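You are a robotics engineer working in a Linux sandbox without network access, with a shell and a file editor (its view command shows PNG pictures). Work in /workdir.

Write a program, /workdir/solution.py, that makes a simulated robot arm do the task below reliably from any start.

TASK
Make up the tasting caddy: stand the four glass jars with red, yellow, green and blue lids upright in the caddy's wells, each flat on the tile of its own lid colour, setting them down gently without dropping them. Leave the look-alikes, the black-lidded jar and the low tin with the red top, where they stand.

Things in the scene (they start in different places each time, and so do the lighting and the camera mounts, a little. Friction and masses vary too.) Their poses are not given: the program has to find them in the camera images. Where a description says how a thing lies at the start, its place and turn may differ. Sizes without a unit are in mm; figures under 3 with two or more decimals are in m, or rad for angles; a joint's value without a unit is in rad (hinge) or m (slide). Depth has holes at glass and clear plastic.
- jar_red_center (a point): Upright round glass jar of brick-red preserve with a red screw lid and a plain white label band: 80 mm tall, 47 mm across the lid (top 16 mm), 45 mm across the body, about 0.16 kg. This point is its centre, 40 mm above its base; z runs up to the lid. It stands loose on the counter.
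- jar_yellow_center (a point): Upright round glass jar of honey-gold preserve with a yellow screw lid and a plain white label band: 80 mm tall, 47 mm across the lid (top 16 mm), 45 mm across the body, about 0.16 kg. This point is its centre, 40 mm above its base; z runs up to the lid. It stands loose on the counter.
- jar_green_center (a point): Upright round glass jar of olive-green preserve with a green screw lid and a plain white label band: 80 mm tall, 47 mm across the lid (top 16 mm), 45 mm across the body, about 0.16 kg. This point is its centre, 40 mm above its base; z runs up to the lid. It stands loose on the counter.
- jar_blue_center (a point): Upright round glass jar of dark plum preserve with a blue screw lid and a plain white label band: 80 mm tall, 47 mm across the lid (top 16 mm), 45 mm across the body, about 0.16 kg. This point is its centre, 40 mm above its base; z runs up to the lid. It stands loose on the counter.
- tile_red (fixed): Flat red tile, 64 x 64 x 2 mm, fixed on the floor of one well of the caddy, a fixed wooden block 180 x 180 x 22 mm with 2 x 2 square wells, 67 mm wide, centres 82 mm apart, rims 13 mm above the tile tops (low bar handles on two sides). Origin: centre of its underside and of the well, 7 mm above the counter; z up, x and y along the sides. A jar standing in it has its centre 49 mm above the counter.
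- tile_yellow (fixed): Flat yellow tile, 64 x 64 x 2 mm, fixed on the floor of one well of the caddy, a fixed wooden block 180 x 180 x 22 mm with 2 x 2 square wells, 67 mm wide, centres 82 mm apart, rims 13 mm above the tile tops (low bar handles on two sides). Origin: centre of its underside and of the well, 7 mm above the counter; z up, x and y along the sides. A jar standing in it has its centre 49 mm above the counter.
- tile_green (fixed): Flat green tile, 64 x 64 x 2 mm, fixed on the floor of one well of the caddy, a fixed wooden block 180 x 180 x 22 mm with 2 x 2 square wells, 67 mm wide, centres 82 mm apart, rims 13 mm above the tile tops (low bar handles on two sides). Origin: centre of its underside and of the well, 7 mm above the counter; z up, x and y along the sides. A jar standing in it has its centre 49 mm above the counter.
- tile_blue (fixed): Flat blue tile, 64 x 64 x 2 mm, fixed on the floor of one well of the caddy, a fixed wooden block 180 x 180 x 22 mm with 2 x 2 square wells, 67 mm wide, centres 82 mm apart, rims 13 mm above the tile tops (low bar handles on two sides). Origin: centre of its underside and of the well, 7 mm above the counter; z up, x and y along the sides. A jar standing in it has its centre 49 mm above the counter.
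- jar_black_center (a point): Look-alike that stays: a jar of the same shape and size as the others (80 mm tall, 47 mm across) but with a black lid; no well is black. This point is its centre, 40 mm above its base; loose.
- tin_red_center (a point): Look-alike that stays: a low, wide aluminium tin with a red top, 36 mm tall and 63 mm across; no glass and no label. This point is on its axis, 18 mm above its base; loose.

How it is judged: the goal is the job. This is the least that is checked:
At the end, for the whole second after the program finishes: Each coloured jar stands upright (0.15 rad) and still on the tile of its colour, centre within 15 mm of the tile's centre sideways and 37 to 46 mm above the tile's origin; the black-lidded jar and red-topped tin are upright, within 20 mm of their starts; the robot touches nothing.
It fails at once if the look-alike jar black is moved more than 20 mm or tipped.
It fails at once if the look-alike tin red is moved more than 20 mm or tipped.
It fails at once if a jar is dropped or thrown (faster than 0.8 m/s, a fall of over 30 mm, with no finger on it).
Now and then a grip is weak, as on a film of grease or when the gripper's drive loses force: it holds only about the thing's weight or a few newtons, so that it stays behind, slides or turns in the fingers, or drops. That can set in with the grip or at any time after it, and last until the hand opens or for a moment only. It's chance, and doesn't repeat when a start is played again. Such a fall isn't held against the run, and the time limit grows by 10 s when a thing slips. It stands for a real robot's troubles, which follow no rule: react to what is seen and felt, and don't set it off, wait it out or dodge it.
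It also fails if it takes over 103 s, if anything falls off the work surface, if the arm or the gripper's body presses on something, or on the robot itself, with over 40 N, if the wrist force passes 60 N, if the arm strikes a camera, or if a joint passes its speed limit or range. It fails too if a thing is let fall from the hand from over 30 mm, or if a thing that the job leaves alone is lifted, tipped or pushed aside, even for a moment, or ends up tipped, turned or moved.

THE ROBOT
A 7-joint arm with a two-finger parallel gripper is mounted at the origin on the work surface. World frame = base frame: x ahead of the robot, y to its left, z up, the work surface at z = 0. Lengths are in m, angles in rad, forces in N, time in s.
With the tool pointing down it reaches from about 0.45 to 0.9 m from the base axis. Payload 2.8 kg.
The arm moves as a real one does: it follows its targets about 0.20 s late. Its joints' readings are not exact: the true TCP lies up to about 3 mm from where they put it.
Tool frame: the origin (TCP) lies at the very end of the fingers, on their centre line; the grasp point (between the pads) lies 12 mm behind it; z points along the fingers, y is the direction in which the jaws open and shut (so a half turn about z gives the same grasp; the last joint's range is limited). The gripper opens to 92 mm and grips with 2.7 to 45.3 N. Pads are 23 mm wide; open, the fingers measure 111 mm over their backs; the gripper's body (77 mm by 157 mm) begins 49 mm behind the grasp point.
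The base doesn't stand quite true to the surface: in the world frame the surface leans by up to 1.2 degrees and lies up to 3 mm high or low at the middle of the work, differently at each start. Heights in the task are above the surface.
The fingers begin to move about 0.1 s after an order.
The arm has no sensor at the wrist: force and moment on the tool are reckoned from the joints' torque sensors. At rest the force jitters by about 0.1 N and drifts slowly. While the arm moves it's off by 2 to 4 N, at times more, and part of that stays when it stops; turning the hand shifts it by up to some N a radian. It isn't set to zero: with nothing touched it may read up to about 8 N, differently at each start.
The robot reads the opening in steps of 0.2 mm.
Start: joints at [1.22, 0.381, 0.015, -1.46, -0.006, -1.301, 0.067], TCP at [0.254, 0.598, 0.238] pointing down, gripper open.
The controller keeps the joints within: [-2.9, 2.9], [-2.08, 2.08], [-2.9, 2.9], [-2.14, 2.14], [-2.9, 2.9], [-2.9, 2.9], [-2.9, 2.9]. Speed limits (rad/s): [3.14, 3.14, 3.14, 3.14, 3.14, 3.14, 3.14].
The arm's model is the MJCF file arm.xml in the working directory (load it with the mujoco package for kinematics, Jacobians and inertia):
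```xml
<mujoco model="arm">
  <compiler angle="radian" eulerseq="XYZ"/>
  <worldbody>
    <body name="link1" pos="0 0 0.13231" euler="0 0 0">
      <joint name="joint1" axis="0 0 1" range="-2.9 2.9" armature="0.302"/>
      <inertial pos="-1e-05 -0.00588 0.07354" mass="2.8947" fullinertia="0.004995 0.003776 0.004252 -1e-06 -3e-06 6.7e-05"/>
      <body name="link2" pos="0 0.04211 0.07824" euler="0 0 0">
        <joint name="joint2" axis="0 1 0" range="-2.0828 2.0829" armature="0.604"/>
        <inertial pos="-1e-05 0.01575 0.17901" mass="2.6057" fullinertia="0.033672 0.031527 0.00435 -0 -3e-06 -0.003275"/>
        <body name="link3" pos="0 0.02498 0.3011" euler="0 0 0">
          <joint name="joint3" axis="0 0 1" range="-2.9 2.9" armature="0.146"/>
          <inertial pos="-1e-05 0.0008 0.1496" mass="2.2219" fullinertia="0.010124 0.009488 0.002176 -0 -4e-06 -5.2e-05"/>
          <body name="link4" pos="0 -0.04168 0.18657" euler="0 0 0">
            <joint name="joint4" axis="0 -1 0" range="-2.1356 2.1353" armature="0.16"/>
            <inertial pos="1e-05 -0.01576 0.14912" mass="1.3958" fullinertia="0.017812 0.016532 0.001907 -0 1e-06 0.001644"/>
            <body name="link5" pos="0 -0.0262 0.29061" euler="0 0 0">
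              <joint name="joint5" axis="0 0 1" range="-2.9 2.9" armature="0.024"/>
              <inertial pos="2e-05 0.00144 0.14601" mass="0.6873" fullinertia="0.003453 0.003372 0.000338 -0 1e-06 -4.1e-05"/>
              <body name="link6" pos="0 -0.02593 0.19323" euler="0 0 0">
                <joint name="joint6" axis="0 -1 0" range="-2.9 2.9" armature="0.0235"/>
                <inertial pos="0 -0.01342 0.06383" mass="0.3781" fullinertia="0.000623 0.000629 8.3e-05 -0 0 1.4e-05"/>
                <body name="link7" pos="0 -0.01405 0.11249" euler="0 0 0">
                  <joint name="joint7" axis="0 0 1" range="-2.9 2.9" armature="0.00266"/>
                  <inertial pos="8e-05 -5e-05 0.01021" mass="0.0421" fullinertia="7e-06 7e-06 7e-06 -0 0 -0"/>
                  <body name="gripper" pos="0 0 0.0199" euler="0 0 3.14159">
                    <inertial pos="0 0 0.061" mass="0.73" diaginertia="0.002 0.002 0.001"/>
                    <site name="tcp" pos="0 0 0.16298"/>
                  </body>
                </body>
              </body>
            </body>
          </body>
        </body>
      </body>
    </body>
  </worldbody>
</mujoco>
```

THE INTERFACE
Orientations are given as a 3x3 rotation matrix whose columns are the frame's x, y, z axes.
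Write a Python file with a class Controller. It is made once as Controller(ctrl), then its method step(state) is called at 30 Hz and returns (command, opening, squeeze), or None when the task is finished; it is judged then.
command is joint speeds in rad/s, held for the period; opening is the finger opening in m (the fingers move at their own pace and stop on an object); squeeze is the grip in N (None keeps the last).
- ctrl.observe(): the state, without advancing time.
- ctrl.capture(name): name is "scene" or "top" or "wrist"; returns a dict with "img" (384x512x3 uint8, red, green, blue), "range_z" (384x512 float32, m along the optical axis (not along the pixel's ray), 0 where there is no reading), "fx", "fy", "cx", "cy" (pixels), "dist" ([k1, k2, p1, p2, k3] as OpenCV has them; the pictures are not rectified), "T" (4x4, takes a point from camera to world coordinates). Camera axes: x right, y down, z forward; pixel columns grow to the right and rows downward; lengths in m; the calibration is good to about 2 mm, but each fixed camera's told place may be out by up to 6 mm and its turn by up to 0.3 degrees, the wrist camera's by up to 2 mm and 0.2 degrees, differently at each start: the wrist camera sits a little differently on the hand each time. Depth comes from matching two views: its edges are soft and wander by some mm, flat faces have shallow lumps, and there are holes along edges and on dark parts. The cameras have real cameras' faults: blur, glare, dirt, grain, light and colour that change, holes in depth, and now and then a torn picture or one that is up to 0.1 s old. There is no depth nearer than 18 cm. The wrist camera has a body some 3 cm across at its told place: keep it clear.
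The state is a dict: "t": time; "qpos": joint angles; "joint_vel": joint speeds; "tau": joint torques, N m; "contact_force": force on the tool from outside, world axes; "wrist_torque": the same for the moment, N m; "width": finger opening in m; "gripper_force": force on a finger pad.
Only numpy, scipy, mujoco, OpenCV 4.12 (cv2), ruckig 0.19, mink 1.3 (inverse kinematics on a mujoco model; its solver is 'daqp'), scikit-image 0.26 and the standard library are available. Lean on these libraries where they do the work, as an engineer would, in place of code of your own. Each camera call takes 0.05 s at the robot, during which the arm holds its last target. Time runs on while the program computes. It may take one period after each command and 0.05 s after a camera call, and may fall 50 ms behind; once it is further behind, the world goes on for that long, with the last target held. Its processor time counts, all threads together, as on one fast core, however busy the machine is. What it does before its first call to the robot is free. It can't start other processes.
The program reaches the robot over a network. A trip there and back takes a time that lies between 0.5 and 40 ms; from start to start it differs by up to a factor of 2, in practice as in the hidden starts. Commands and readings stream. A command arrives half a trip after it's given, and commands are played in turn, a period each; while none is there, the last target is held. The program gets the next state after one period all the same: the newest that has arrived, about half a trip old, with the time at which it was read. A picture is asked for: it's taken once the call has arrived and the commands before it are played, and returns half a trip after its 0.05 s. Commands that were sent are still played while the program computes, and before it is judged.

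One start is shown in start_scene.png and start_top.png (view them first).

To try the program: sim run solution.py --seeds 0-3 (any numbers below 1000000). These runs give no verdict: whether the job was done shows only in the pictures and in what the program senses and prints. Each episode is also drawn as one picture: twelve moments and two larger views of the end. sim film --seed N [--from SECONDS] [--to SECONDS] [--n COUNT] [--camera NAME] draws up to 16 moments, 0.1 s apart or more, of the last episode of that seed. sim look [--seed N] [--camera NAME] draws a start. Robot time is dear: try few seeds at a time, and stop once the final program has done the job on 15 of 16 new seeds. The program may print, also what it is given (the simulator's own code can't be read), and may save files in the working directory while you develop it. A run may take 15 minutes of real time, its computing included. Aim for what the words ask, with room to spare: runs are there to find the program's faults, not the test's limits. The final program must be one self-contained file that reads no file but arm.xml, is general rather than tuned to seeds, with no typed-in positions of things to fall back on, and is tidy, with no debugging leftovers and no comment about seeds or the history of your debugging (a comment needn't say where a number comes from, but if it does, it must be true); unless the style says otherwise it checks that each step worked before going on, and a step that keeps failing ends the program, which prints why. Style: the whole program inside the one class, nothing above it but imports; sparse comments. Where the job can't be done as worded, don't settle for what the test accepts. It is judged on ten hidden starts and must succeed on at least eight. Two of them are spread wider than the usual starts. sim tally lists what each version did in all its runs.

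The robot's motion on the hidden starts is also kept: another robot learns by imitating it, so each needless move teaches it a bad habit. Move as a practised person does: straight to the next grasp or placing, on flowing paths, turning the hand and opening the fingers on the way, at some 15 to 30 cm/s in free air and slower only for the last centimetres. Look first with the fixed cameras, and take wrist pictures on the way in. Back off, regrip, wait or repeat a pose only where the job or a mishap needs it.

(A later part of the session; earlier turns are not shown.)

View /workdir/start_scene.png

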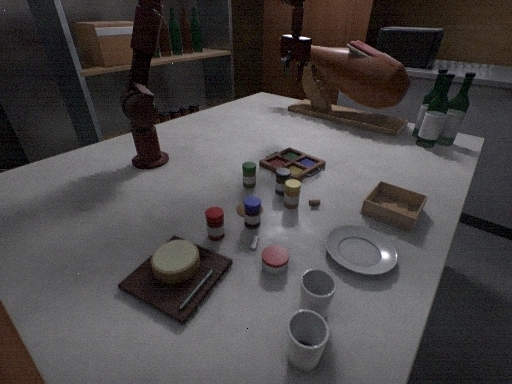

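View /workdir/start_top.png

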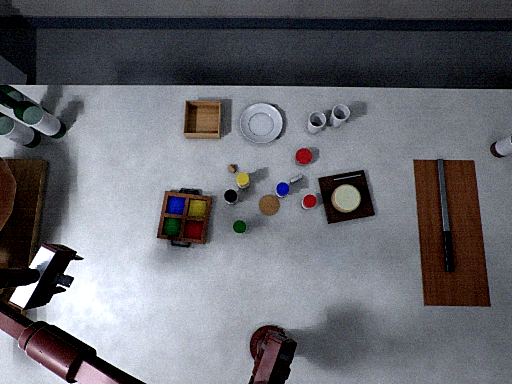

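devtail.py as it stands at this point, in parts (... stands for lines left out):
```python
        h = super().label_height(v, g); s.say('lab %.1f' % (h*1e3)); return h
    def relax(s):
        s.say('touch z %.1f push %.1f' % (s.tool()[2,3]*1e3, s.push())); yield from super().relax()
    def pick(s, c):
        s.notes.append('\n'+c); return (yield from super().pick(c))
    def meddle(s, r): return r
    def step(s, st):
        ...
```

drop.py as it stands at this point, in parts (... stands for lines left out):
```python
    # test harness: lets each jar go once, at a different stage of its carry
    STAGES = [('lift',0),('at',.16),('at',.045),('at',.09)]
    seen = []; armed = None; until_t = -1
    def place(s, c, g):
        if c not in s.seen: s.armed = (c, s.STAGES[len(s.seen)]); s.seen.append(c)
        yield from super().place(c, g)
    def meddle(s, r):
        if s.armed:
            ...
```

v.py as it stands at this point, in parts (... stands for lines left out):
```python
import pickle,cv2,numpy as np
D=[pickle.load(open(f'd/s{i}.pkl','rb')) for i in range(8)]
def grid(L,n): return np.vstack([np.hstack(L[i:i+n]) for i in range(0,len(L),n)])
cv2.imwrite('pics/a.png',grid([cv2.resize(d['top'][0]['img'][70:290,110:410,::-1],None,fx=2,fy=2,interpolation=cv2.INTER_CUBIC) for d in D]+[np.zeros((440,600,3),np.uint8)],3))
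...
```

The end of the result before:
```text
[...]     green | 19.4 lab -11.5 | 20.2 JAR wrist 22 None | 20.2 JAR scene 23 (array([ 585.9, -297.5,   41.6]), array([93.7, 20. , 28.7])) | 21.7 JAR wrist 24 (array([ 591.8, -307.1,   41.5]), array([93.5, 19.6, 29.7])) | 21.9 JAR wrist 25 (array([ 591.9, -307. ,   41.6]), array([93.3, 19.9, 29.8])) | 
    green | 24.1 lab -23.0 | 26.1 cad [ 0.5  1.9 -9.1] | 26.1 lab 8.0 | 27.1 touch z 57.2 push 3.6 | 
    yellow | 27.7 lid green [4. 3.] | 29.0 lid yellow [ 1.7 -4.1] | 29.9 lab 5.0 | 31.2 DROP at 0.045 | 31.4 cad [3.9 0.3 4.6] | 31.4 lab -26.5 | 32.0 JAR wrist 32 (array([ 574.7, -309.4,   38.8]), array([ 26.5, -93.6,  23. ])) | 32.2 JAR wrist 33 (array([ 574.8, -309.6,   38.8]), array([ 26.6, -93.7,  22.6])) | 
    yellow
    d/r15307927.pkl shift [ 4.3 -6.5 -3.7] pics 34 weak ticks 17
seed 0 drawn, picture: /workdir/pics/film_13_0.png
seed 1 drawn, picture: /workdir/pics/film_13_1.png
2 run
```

```bash
cd /workdir; timeout 60 python3 show.py d/r15277388.pkl; cp pics/a.png pics/c.png; timeout 60 python3 show.py d/r15307927.pkl 12 40
```

View /workdir/pics/c.png

View /workdir/pics/a.png

View /workdir/pics/b.png

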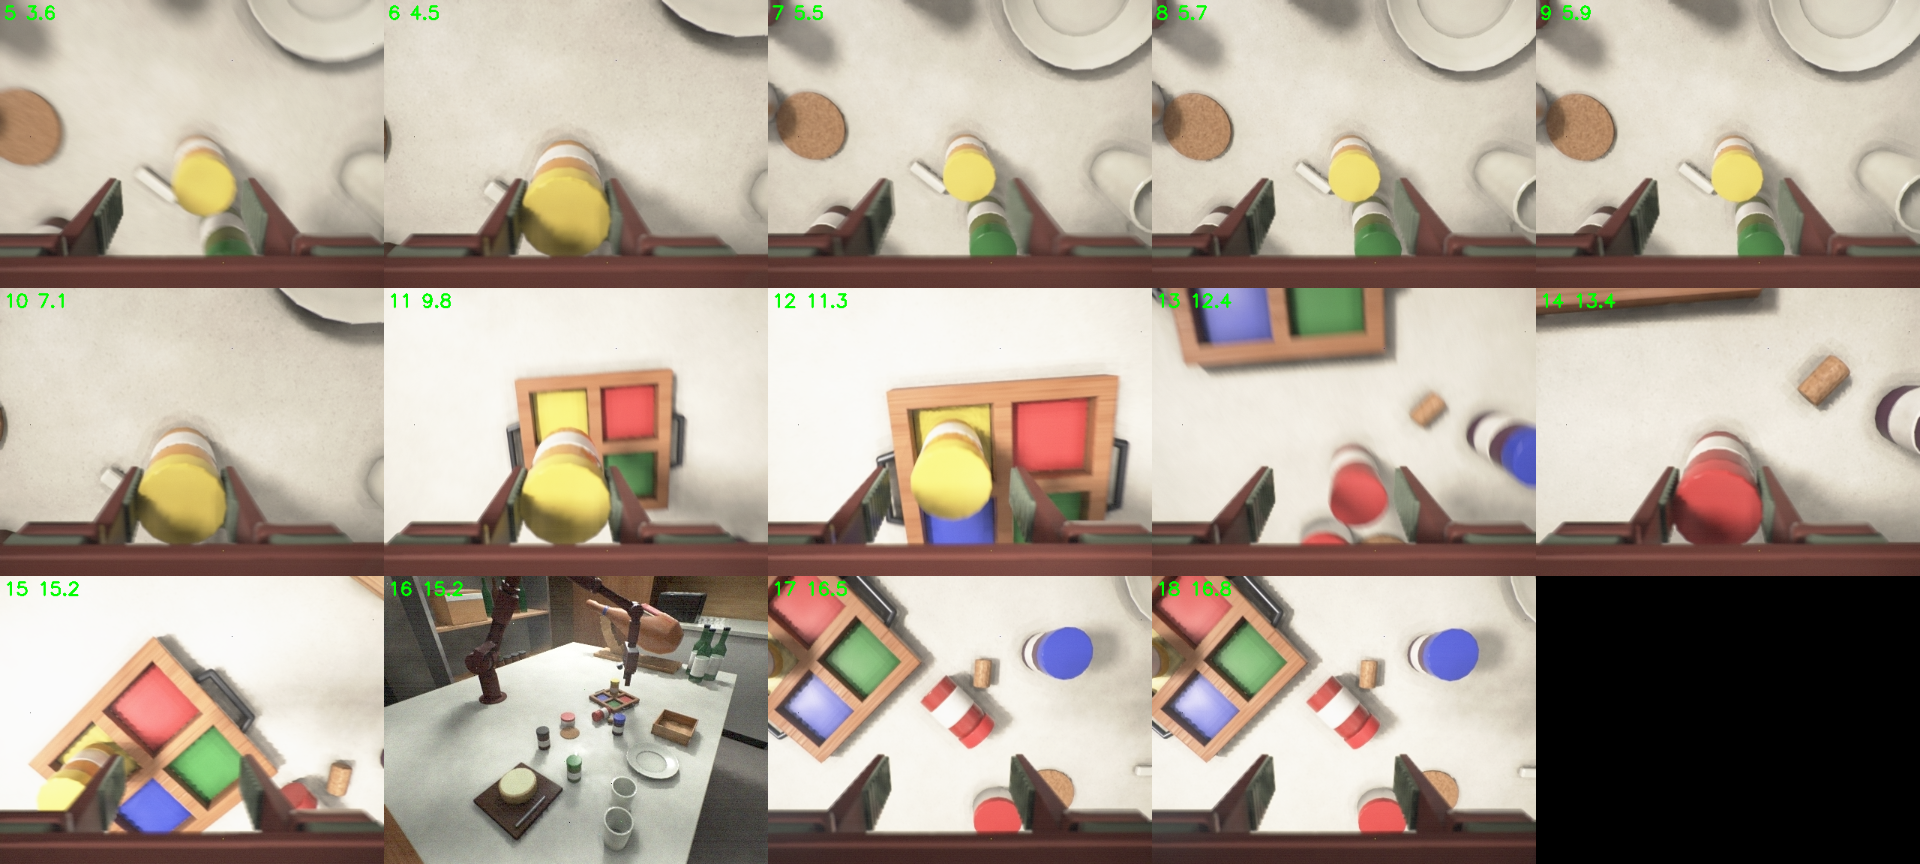

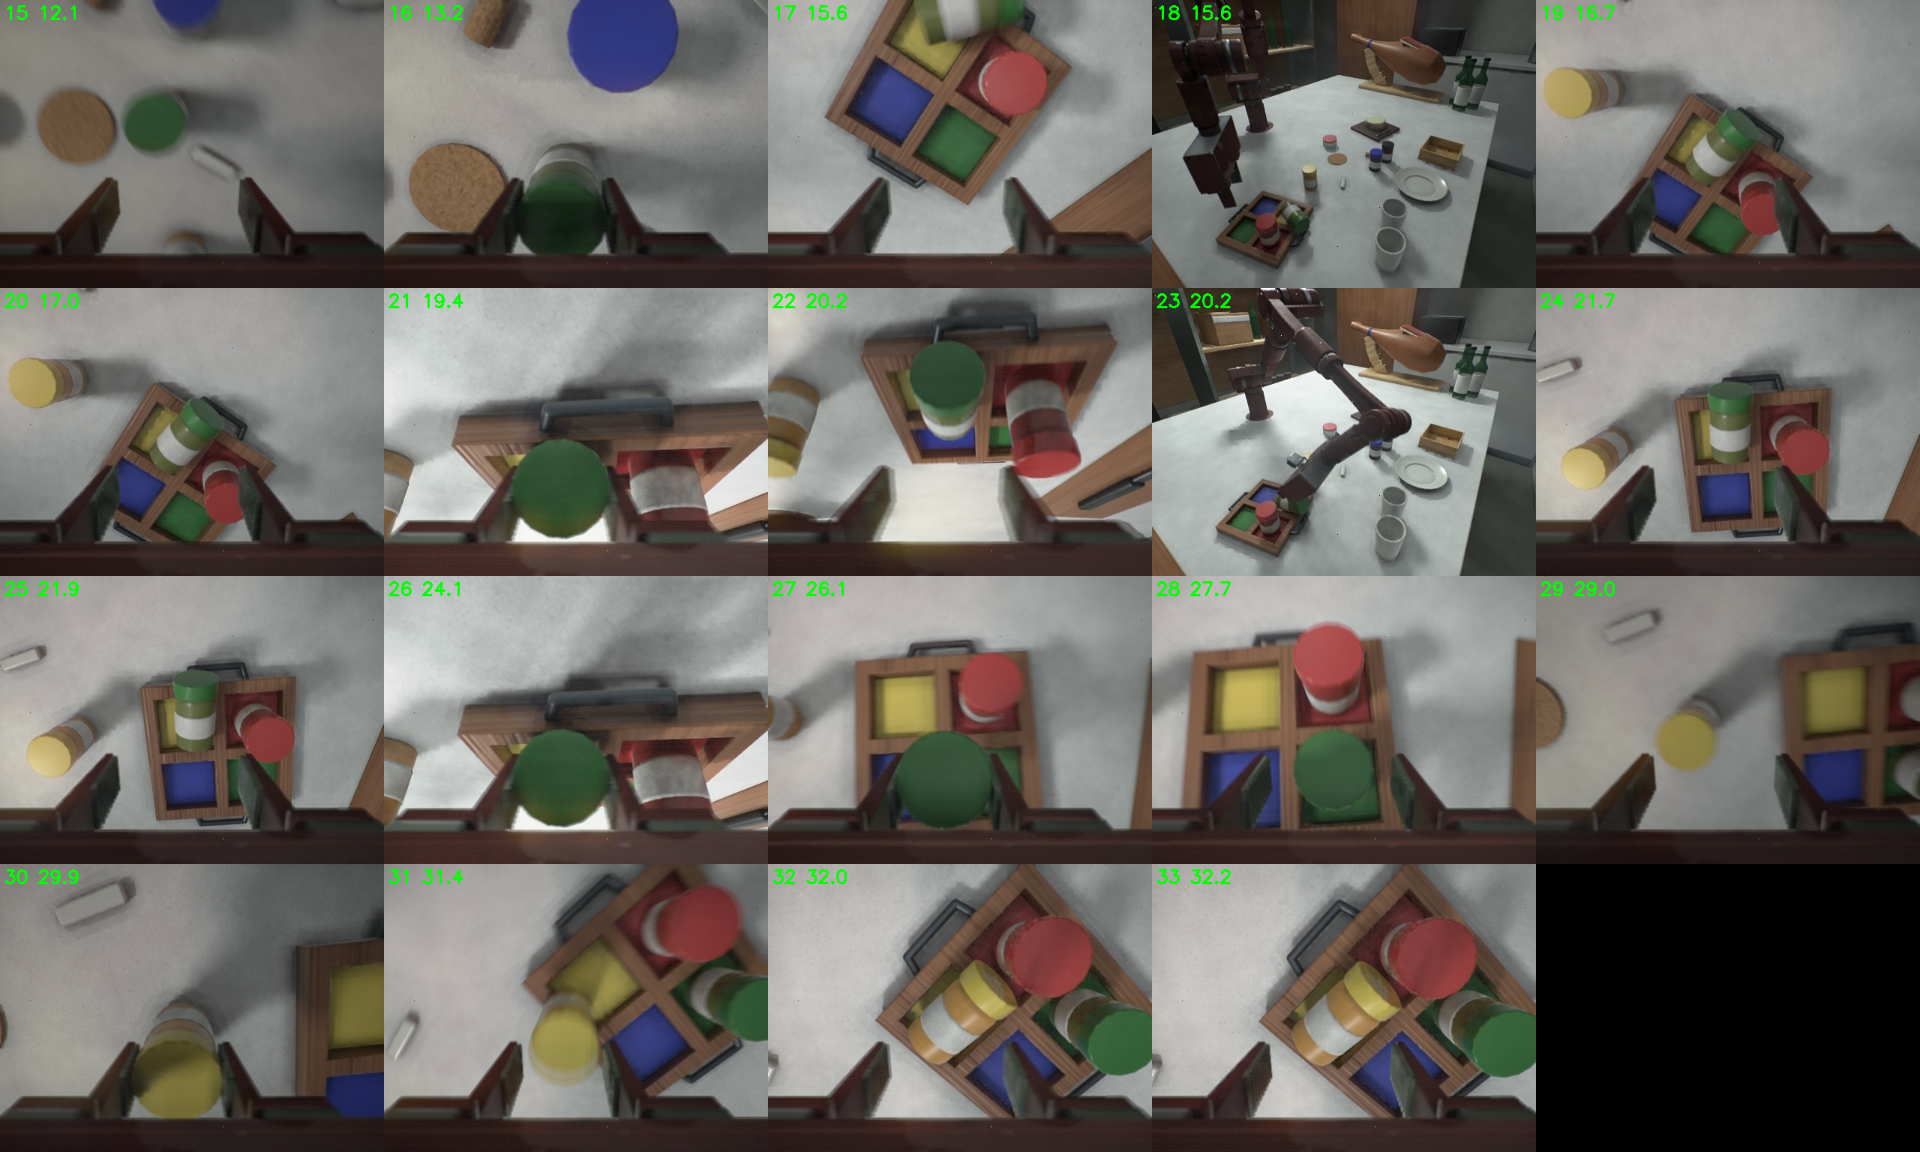

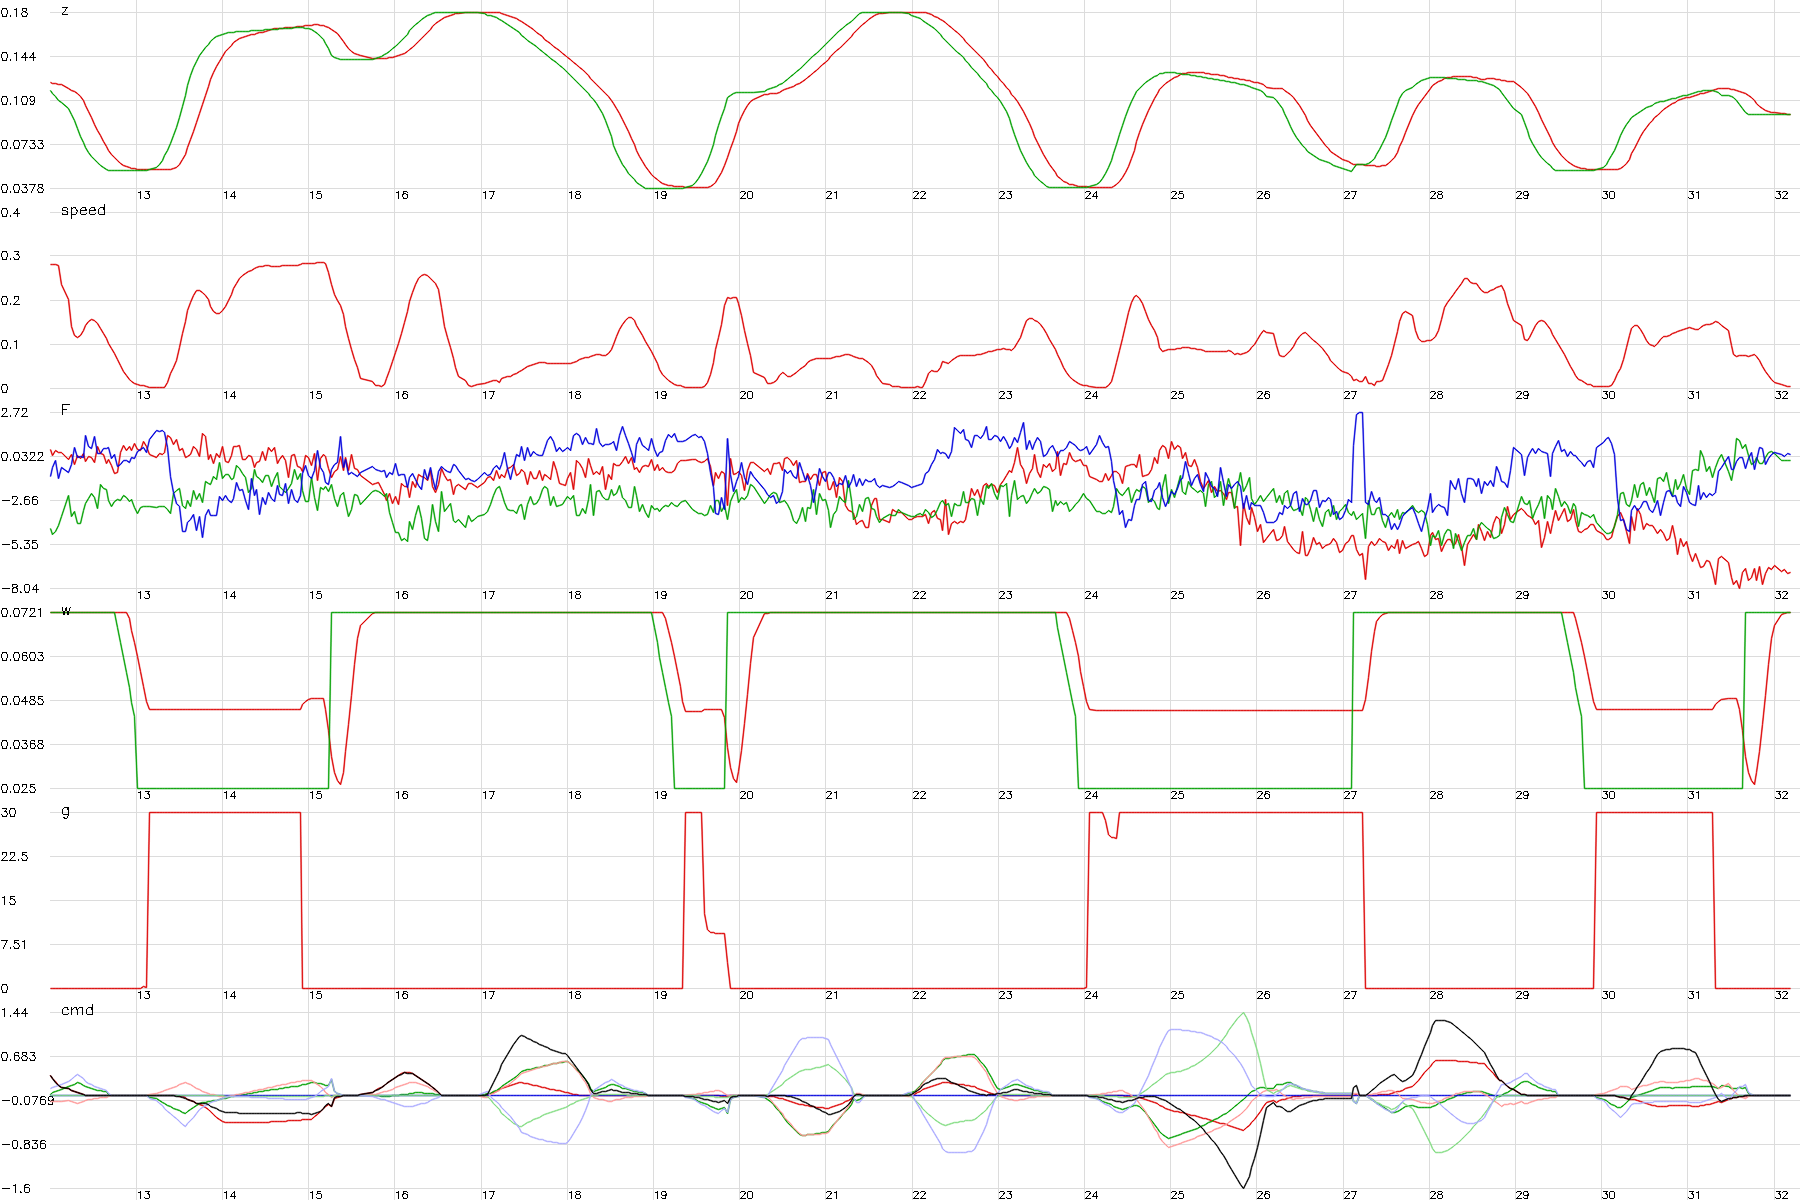

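```bash
cd /workdir; python3 - <<'E'
from ed import rep
s=open('solution.py').read()
def between(a,b): return s[s.index(a):s.index(b)]
rep(between('    def choose_order','    def ranked'),'''    def choose_order(self):
        """The order with the least travel, lifts over other jars included."""
        def cost(order):
            jars, hand, total = dict(self.jars), self.target, 0.0
            for colour in order:
                start, seat = jars.pop(colour)[:3, 3], self.seat(colour)
                gaps = self.segment_distance(np.array([j[:3, 3] for j in jars.values()]), start, seat[:3, 3])
                total += np.linalg.norm(hand[:3, 3] - start) + 0.15 * np.clip((0.08 - gaps) / 0.05, 0, 1).sum()
                jars[colour] = hand = seat
            return total

        return list(min(itertools.permutations(self.COLOURS), key=cost))

    def choose_move(self, colour):
        """A grasp and the jar's destination: None for its tile, else a spot to lay it for a better grasp."""
        jar, seat = self.jars[colour], self.seat(colour)
        others = self.obstacles(without=colour)
        for gap in (self.WIDE, self.NARROW) if self.upright(jar) else (self.NARROW,):
            self.gap, self.hand_points = gap, self.hand_outline(gap)
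            grasp = self.grasp_for(jar, seat, others, min_room=3 if gap == self.WIDE else 2)
            if grasp is not None:
                return grasp, None
        grasps = [g for g in self.grasps(jar, others, max_pitch=2.2, min_room=1)[:12] if self.reachable(g)]
        for grasp, spot in itertools.product(grasps[:3], self.free_spots(jar, others[0])):
            for turn in np.radians(sorted(range(-150, 181, 30), key=abs)):
                rest = self.pose([*spot, self.BODY_RADIUS], self.heading(jar) + turn, np.pi / 2)
                release = rest @ np.linalg.inv(jar) @ grasp
                if (self.ranked(release[None], grasp, others) and self.reachable(grasp, release)
                        and self.grasp_for(rest, seat, others, min_room=4) is not None):
                    return grasp, rest
        raise self.GiveUp(f"no clear grasp of the {colour} jar is within reach")

    def grasp_for(self, jar, seat, obstacles, min_room):
        """The best grasp from which a jar can be stood on its seat, or None."""
        for grasp in self.grasps(jar, obstacles, 1.0, min_room):
            if self.reachable(grasp) and self.release(seat, grasp, np.linalg.inv(jar) @ grasp, obstacles) is not None:
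                return grasp
        return None

    def grasps(self, jar, obstacles, max_pitch, min_room):
        """Grasps, best first, by their spin about the jar's axis, pitch away from it and height along it."""
        lean = np.arccos(np.clip(jar[2, 2], -1, 1))
        options = []
        if lean < 0.5:
            pitches = [0, -12, 12, -24, 24] if self.upright(jar) else [0]
            options += itertools.product(np.radians(np.arange(0, 360, 10)), np.radians(pitches), [0.024])
        if not self.upright(jar):
            # The jaws stay level; hand and jar share the turn that brings the jar upright.
            for pitch in np.radians(np.arange(0, 130, 7.5)):
                if abs(lean - pitch) < 1.0 and pitch < max_pitch:
                    for height in (0.024,) if pitch < 0.45 else (0.004, 0.012) if pitch < 1.0 else (0, -0.01, 0.008):
                        options += [(0, -pitch, height), (np.pi, pitch, height)]
        poses = jar @ np.array([self.pose(h * self.UP, s, p) for s, p, h in options]) @ self.PADS_TO_TCP
        pitches, tilts = np.abs(options)[:, 1], np.arccos(np.clip(-poses[:, 2, 2], -1, 1))
        return self.ranked(poses, self.target, obstacles, min_room, 6 * np.maximum(tilts, pitches * (max_pitch <= 1)))

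    def release(self, seat, grasp, grip, obstacles):
        """The best tool pose that stands a held jar on its seat, or None."""
        spins = self.heading(grasp @ np.linalg.inv(grip)) + np.radians(np.arange(0, 360, 10))
        poses = np.array([self.pose(seat[:3, 3], spin) @ grip for spin in spins])
        return next((p for p in self.ranked(poses, grasp, obstacles)[:8] if self.reachable(grasp, p)), None)

    def free_spots(self, jar, heights):
        room = ndimage.distance_transform_edt(np.pad(heights[1:-1, 1:-1] == 0, 1)) * self.CELL
        merit = np.minimum(room, 0.12) - 0.1 * np.linalg.norm(self.grid - jar[:2, 3], axis=-1)
        merit[(room < 0.06) | (np.abs(np.linalg.norm(self.grid, axis=-1) - 0.6) > 0.1)] = -np.inf
        for _ in range(3):
            if np.isfinite(merit.max()):
                spot = self.grid.reshape(-1, 2)[merit.argmax()]
                merit[np.linalg.norm(self.grid - spot, axis=-1) < 0.1] = -np.inf
                yield spot

''',
'obstacles, penalties=0.0)','obstacles, min_room=2, penalties=0.0)','(room > 0)','(room >= min_room)',
'from functools import cache\n','',
'''    OPENING, SQUEEZE, PAD_OFFSET = 0.072, 30.0, 0.012
''','''    WIDE, NARROW, SHUT, SQUEEZE = 0.072, 0.060, 0.025, 30.0
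    PADS_TO_TCP = np.array([[1, 0, 0, 0], [0, -1, 0, 0], [0, 0, -1, -0.012], [0, 0, 0, 1]])
''',
'''        self.hand_points, self.jar_points = self.outlines()
''','''        self.gap, self.hand_points = self.WIDE, self.hand_outline(self.WIDE)
        self.jar_points = np.array([(np.cos(t), np.sin(t), z) for t in np.radians(np.arange(0, 360, 30))
                                    for z in (-1, 0, 1)]) * [self.LID_RADIUS, self.LID_RADIUS, self.HALF_HEIGHT]
''',
'''        self.opening = self.OPENING
        self.velocity''','''        self.opening = self.gap
        self.velocity''',
'''                    grip = yield from self.pick(todo[0])
                    yield from self.place(todo[0], grip)
                    todo.pop(0)
''','''                    grasp, rest = self.choose_move(todo[0])
                    grip = yield from self.pick(todo[0], grasp)
                    yield from self.place(todo[0], grip, rest)
                    if rest is not None:
                        raise self.Astray(todo[0], "was laid down for a better grasp")
                    self.unchecked = todo.pop(0)
''','def pick(self, colour)','def pick(self, colour, grasp)',
'''        grasp = self.choose_grasp(colour)
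        upright = jar[2, 2] > 0.995
        confirmed, looks, next_look = not upright, 0, 0.0
        self.opening = self.OPENING
        route = self.route(self.target, grasp, self.obstacles(self.jars), descent=0.07)
''','''        confirmed, looks, next_look = colour == self.just_found, 0, 0.0
        self.just_found = None
        route = self.route(self.target, grasp, self.obstacles(), descent=0.07)
''','''            self.check_release()
            if not confirmed and''','''            self.check_release()
            if self.unchecked is None:
                self.opening = self.gap
            if not confirmed and''',
'self.opening = 0.06\n','self.opening = self.NARROW\n','self.opening = 0.025','self.opening = self.SHUT',
'''    def place(self, colour, grip):
        others = self.obstacles(self.jars, without=colour)
        goal = self.choose_release(colour, self.target, grip, others)
''','''    def place(self, colour, grip, rest):
        """Carries the held jar to its tile, or to `rest` if given, and lets go when it touches down."""
        others = self.obstacles(without=colour)
        goal = self.release(self.seat(colour), self.target, grip, others) if rest is None else rest @ grip
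''','sighted, looks, next_look = False, 0','sighted, looks, next_look = rest is not None, 0',
'self.glide(route, 0.025, beyond','self.glide(route, 0.018, beyond',
'''        self.jars[colour] = self.seat(colour)
        self.opening = self.OPENING
''','''        self.jars[colour] = self.seat(colour) if rest is None else rest
        self.opening = self.gap
''','''0.054, 1.0)
        self.unchecked = colour
''','''0.054, 1.0)
''',
between('    def find(','    def hover'),'''    def find(self, colour):
        """Lets go, and looks for a jar until the wrist camera sees it at rest."""
        self.opening, self.unchecked = self.gap, None
        yield from self.brake()
        yield from self.until(lambda: self.state["width"] > self.gap - 0.005, 0.6)
        last = None
        for _ in range(20):
            view = self.look("wrist")
            jar = self.fit_jar(view, colour)
            if jar is not None and last is not None and np.abs(jar - last)[:3, 3].max() < 0.002:
                self.jars[colour], self.just_found = jar, colour
                self.refine_clutter(view)
                return
            last = jar
            for name in ("scene", "top"):
                if jar is None:
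                    jar = self.fit_jar(self.look(name), colour)
            if jar is not None:
                self.jars[colour] = jar
            if last is None:
                yield from self.hover(self.jars[colour][:2, 3])
            yield from self.until(lambda: False, 0.2)
        raise self.GiveUp(f"the {colour} jar cannot be found at rest")

''',
'self.route(self.target, goal, self.obstacles(self.jars), descent=0.0)','self.route(self.target, goal, self.obstacles(), descent=0.0)',
'return jar[2, 2] > 0.995 and','return self.upright(jar) and',
'def obstacles(self, jars, without','def obstacles(self, without','for colour, jar in jars.items()','for colour, jar in self.jars.items()',
'self.obstacles(self.jars, without=colour)[2','self.obstacles(without=colour)[2',
between('    def outlines','        palm ='),'''    @staticmethod
    def hand_outline(gap):
        """Points on the open hand in the tool frame, for clearance checks."""
        fingers = [(x, side * (gap / 2 + y), z) for x in (-0.0115, 0, 0.0115) for side in (-1, 1)
                   for y, z in ((0, 0), (0.0095, 0), (0.011, -0.025), (0.014, -0.05))]
''',between('        jar = [(self.LID','    # Seeing'),'''        return np.array([*fingers, *palm, *sides, *camera])

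''',
between('        points = top.points[top','        self.clutter = cv2.medianBlur'),'''        # Flat things show by their colour only.
        tinted = top.colours.min(1) < 0.6 * top.colours.max(1)
        points = np.maximum(top.points[(top.points[:, 2] > 0.009) | tinted], [-np.inf, -np.inf, 0.003])
        heights = self.height_map(top, points[~self.on_hand(points)], empty=0)
''',
'    def align_scene','''    def height_map(self, view, points, empty):
        """The highest of the points in each cell, leaving out the known jars."""
        for jar in self.jars.values():
            points = points[~self.behind_jar(view, points, jar, margin=0.009)]
        heights = np.full(self.MAP_SHAPE, empty, np.float32)
        np.maximum.at(heights, self.cells(points), points[:, 2])
        return heights

    def refine_clutter(self, view):
        """Redraws the low things from a wrist picture, which shows them more sharply."""
        heights = cv2.medianBlur(self.height_map(view, view.points, empty=-1), 3)
        low = (heights > -1) & (heights < 0.04) & (self.clutter < 0.03)
        self.clutter[low] = np.where(heights > 0.004, heights, 0)[low]

    def align_scene''',
between('    def label_height','    def sight_caddy'),'''    def wall(self, view, jar, heights):
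        """The colours at given heights along the side of a jar that faces the camera."""
        eye = (np.linalg.inv(jar) @ view.T)[:2, 3]
        angles, heights = np.meshgrid(np.arctan2(eye[1], eye[0]) + np.linspace(-0.5, 0.5, 15), heights)
        points = np.dstack([self.BODY_RADIUS * np.cos(angles), self.BODY_RADIUS * np.sin(angles), heights])
        return np.median(self.sample(view, self.transform(jar, points))[0], axis=1)

    def label_height(self, view, grip):
        """Where along the held jar, if it sits as gripped, the white label begins; 0 if seen end-on."""
        if np.linalg.norm((grip @ np.linalg.inv(self.mount))[:2, 3]) < 0.05:
            return 0.0
        heights = np.arange(0.024, -0.03, -0.0005)
        whiteness = self.wall(view, view.tool @ np.linalg.inv(grip), heights).min(-1)
        return heights[ndimage.gaussian_filter1d(whiteness, 7, order=1, mode="nearest").argmax()]

    def lid_end(self, view, jar, colour):
        """+1 or -1 for the end that has the lid: it is the purer in colour and further from the label."""
        def evidence(end):
            lid = self.wall(view, jar, end * np.linspace(0.027, 0.036, 6))
            neck = self.wall(view, jar, end * np.linspace(0.010, 0.017, 6))
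            return self.likeness(lid, colour).mean() - 2 * neck.min(-1).mean()

        return max((1, -1), key=evidence)

''',
between('        points, like = points[new]','        if (like > 0.12)'),'''        if view.tool is None:
            new &= ~self.on_hand(points)
        points, like = points[new], self.likeness(view.colours[new], colour)
''',
between('        points, like = (a[chosen]','        def misfit'),'''        points = points[chosen][::chosen.sum() // 400 + 1]

''',between('            surface = np.linalg','        fit = min(('),'''            return np.linalg.norm(np.maximum(outside, 0), axis=1) + np.minimum(outside.max(1), 0)

        top = np.percentile(points[:, 2], 95)
        lengthwise = np.linalg.eigh(np.cov(points[:, :2].T))[1][:, 1]
        heading, middle = np.arctan2(lengthwise[1], lengthwise[0]), points[:, :2].mean(0)
        starts = ([*points[points[:, 2] > top - 0.01, :2].mean(0), top - self.HALF_HEIGHT, heading, 0.15],
                  [*middle, top - self.HALF_HEIGHT, heading, 0.7],
                  [*middle, top - self.HALF_HEIGHT, heading, -0.7],
                  [*middle, top - self.BODY_RADIUS, heading, np.pi / 2])
''','fit.fun[:len(points)]','fit.fun',
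'''        if axis[2] < 0.99:
''','''        axis *= np.sign(axis[2]) if abs(axis[2]) > 0.75 else self.lid_end(view, self.pose(centre, *fit.x[3:]), colour)
        if axis[2] < 0.99:
''',
between('    def on_arm','    # Geometry'),'''    def on_hand(self, points):
        x, y, z = self.transform(np.linalg.inv(self.tool()), points).T
        fingers = (np.abs(x) < 0.03) & (np.abs(y) < 0.07) & (z < 0.015)
        return fingers | ((np.hypot(x, y) < 0.12) & (z < -0.04))

''','''    @staticmethod
    def tcp(''','''    @staticmethod
    def heading(pose):
        return np.arctan2(-pose[0, 1], pose[1, 1])

    @staticmethod
    def upright(jar):
        return jar[2, 2] > 0.995

    @staticmethod
    def tcp(''',
'''        self.mount = None
''','''        self.mount = self.caddy = self.unchecked = self.just_found = None
''','''        self.unchecked = None
        while True''','''        while True''','''        self.caddy = None
        for _ in range(3):
            top''','''        for _ in range(3):
            top''',
'''            cost = np.hypot(np.linalg.norm(np.diff(track, axis=0), axis=1), np.diff(heights)).sum(1)
            cost += 100 * lack + 0.3 * heights.mean(1)
''','''            strides = np.linalg.norm(np.diff(track, axis=0), axis=1)
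            cost = np.hypot(strides, np.diff(heights)).sum(1) + 100 * lack + 0.3 * heights.mean(1)
            if grip is not None:
                # Glass is better carried past other things than over them.
                cost += strides @ (ground[1:, len(self.hand_points):] > 0.03).mean(1)
''')
rep("def pick(s, c):","def pick(s, c, g):","super().pick(c)","super().pick(c, g)",f='devtail.py')
rep("def place(s, c, g):","def place(s, c, g, r):","place(c, g)","place(c, g, r)",f='drop.py')
E
cat > replay.py <<'E'
import pickle,numpy as np,copy
from types import SimpleNamespace as NS
from solution import Controller
np.set_printoptions(precision=1,suppress=True,linewidth=160)
def load(f):
    L,P,X=pickle.load(open(f,'rb')); C=Controller(NS()); C.__dict__.update(X)
    def at(i):
        p=dict(P[i]); p['range_z']=p['range_z'].astype(np.float32)/1e4
        lv=P[-1]['ctx']['levels']; C.__dict__.update(copy.deepcopy(p['ctx'])); C.levels=lv; C.sensed.update(C.state['qpos']); C.arm.update(C.state['qpos']); C.ctrl.capture=lambda n:p
        return C.look(p['name'])
    return C,at,L,P
E
cat > t1.py <<'E'
from replay import *
import time
for f,cases,labs in [('d/r15277388.pkl',[(7,'yellow'),(16,'red'),(17,'red'),(18,'red')],[6,10,11,14]),('d/r15307927.pkl',[(18,'green'),(20,'green'),(22,'green'),(23,'green'),(25,'green'),(33,'yellow')],[7,11,12,13,16,30]),('d/r14672087.pkl',[],[14,17,18])]:
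    C,at,L,P=load(f)
    print('lab',[round(1e3*C.label_height(at(i),C.pose([0,0,.024])@C.PADS_TO_TCP),1) for i in labs])
    for i,c in cases:
        v=at(i); t=time.process_time(); j=C.fit_jar(v,c); print(i,c,None if j is None else (j[:3,3]*1e3,j[:3,2]*100),round(time.process_time()-t,3))
        if j is not None and v.tool is not None:
            C.jars[c]=j; C.refine_clutter(v); t=time.process_time()
            try: g,r=C.choose_move(c); print('   ',g[:3,3]*1e3,g[:3,2]*100,None if r is None else (r[:3,3]*1e3,r[:3,2]*100),round(time.process_time()-t,3))
            except C.GiveUp as e: print(e)
class Fake:
    def __init__(s,D): s.D=D; s.i=0
    def capture(s,n): s.i+=1; return s.D[n][s.i%3]
rng=np.random.default_rng(0)
for i in range(8):
    D=pickle.load(open(f'd/s{i}.pkl','rb')); C=Controller(Fake(D)); C.step(D['st']); out=[];T=0
    while len(out)<14:
        c=C.COLOURS[rng.integers(4)]; old=C.jars[c]; u=rng.random(); p=(old*u+C.seat(c)*(1-u))[:2,3]+rng.normal(0,.03,2)
        j=C.pose([*p,.0228],rng.uniform(0,6.28),np.pi/2)
        if (C.obstacles(c)[0][C.footprint(j)>0]>.008).any(): continue
        C.jars[c]=j; C.arm.update(C.START_JOINTS); C.target=C.levels['top']@C.tcp(C.arm)
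        for _ in C.hover(p): C.solve(C.arm,C.target)
        t=time.process_time()
        try: out.append('D' if C.choose_move(c)[1] is None else 'two')
        except C.GiveUp: out.append('FAIL r=%.2f'%np.hypot(*p))
        T=max(T,time.process_time()-t); C.jars[c]=old
    print(i,out,round(T,2))
E
timeout 300 python3 t1.py
```

```text
lab [np.float64(10.5), np.float64(8.0), np.float64(9.0), np.float64(17.5)]
7 yellow (array([665.4, -87.1,  40.3]), array([  0.,   0., 100.])) 0.05
    [665.4 -87.1  52.3] [   0.    0. -100.] None 0.016
16 red (array([554. , 179.2,  20.5]), array([-27. , -96.1,   5.4])) 0.039
17 red (array([555.5, 175.1,  22.4]), array([-23.8, -97.1,   1.8])) 0.039
    [552.1 161.3  12.3] [-12.3 -50.1 -85.7] (array([296. , 404. ,  22.5]), array([ 72.2, -69.2,   0. ])) 0.043
18 red (array([555.5, 174.2,  22.4]), array([-24.2, -97. ,   2. ])) 0.033
    [554.6 170.6  14. ] [ 16.7  67.2 -72.1] None 0.014
lab [np.float64(11.0), np.float64(11.0), np.float64(11.0), np.float64(11.0), np.float64(-22.0), np.float64(5.0)]
18 green (array([ 598.7, -300.8,   42.7]), array([ 96.6, -25.4,   4.5])) 0.038
20 green (array([ 590.6, -309.9,   41.5]), array([93.4, 19.3, 29.9])) 0.035
    [ 595.  -309.    35.3] [-56.3 -11.6 -81.8] None 0.014
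22 green None 0.009
23 green (array([ 585.9, -297.4,   41.7]), array([93.7, 19.8, 28.8])) 0.042
25 green (array([ 591.9, -307. ,   41.6]), array([93.3, 19.9, 29.8])) 0.035
    [ 588.9 -307.6   33. ] [-56.3 -12.  -81.8] None 0.014
33 yellow (array([ 574.8, -309.6,   38.9]), array([ 26.9, -93.6,  22.7])) 0.035
    [ 577.2 -318.2   28.7] [  2.7  -9.4 -99.5] (array([ 480. , -148. ,   22.5]), array([ 27.6, -96.1,   0. ])) 0.037
lab [np.float64(-22.5), np.float64(10.5), np.float64(11.0)]
0 ['two', 'D', 'D', 'D', 'two', 'two', 'D', 'D', 'D', 'D', 'two', 'D', 'two', 'D'] 0.06
1 ['two', 'D', 'FAIL r=0.58', 'two', 'two', 'D', 'D', 'two', 'two', 'two', 'two', 'D', 'two', 'D'] 0.05
2 ['two', 'two', 'D', 'D', 'D', 'D', 'two', 'D', 'two', 'two', 'D', 'two', 'two', 'D'] 0.05
3 ['D', 'D', 'two', 'two', 'two', 'D', 'D', 'D', 'two', 'FAIL r=0.59', 'D', 'D', 'FAIL r=0.47', 'two'] 0.04
4 ['two', 'two', 'two', 'FAIL r=0.60', 'D', 'D', 'D', 'two', 'D', 'D', 'two', 'D', 'two', 'D'] 0.04
5 ['D', 'D', 'FAIL r=0.59', 'D', 'two', 'D', 'D', 'D', 'D', 'D', 'two', 'two', 'D', 'D'] 0.04
6 ['D', 'two', 'D', 'two', 'two', 'D', 'D', 'D', 'FAIL r=0.58', 'D', 'FAIL r=0.59', 'FAIL r=0.40', 'two', 'two'] 0.07
7 ['D', 'D', 'D', 'D', 'D', 'D', 'D', 'two', 'two', 'D', 'D', 'D', 'two', 'D'] 0.04
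```

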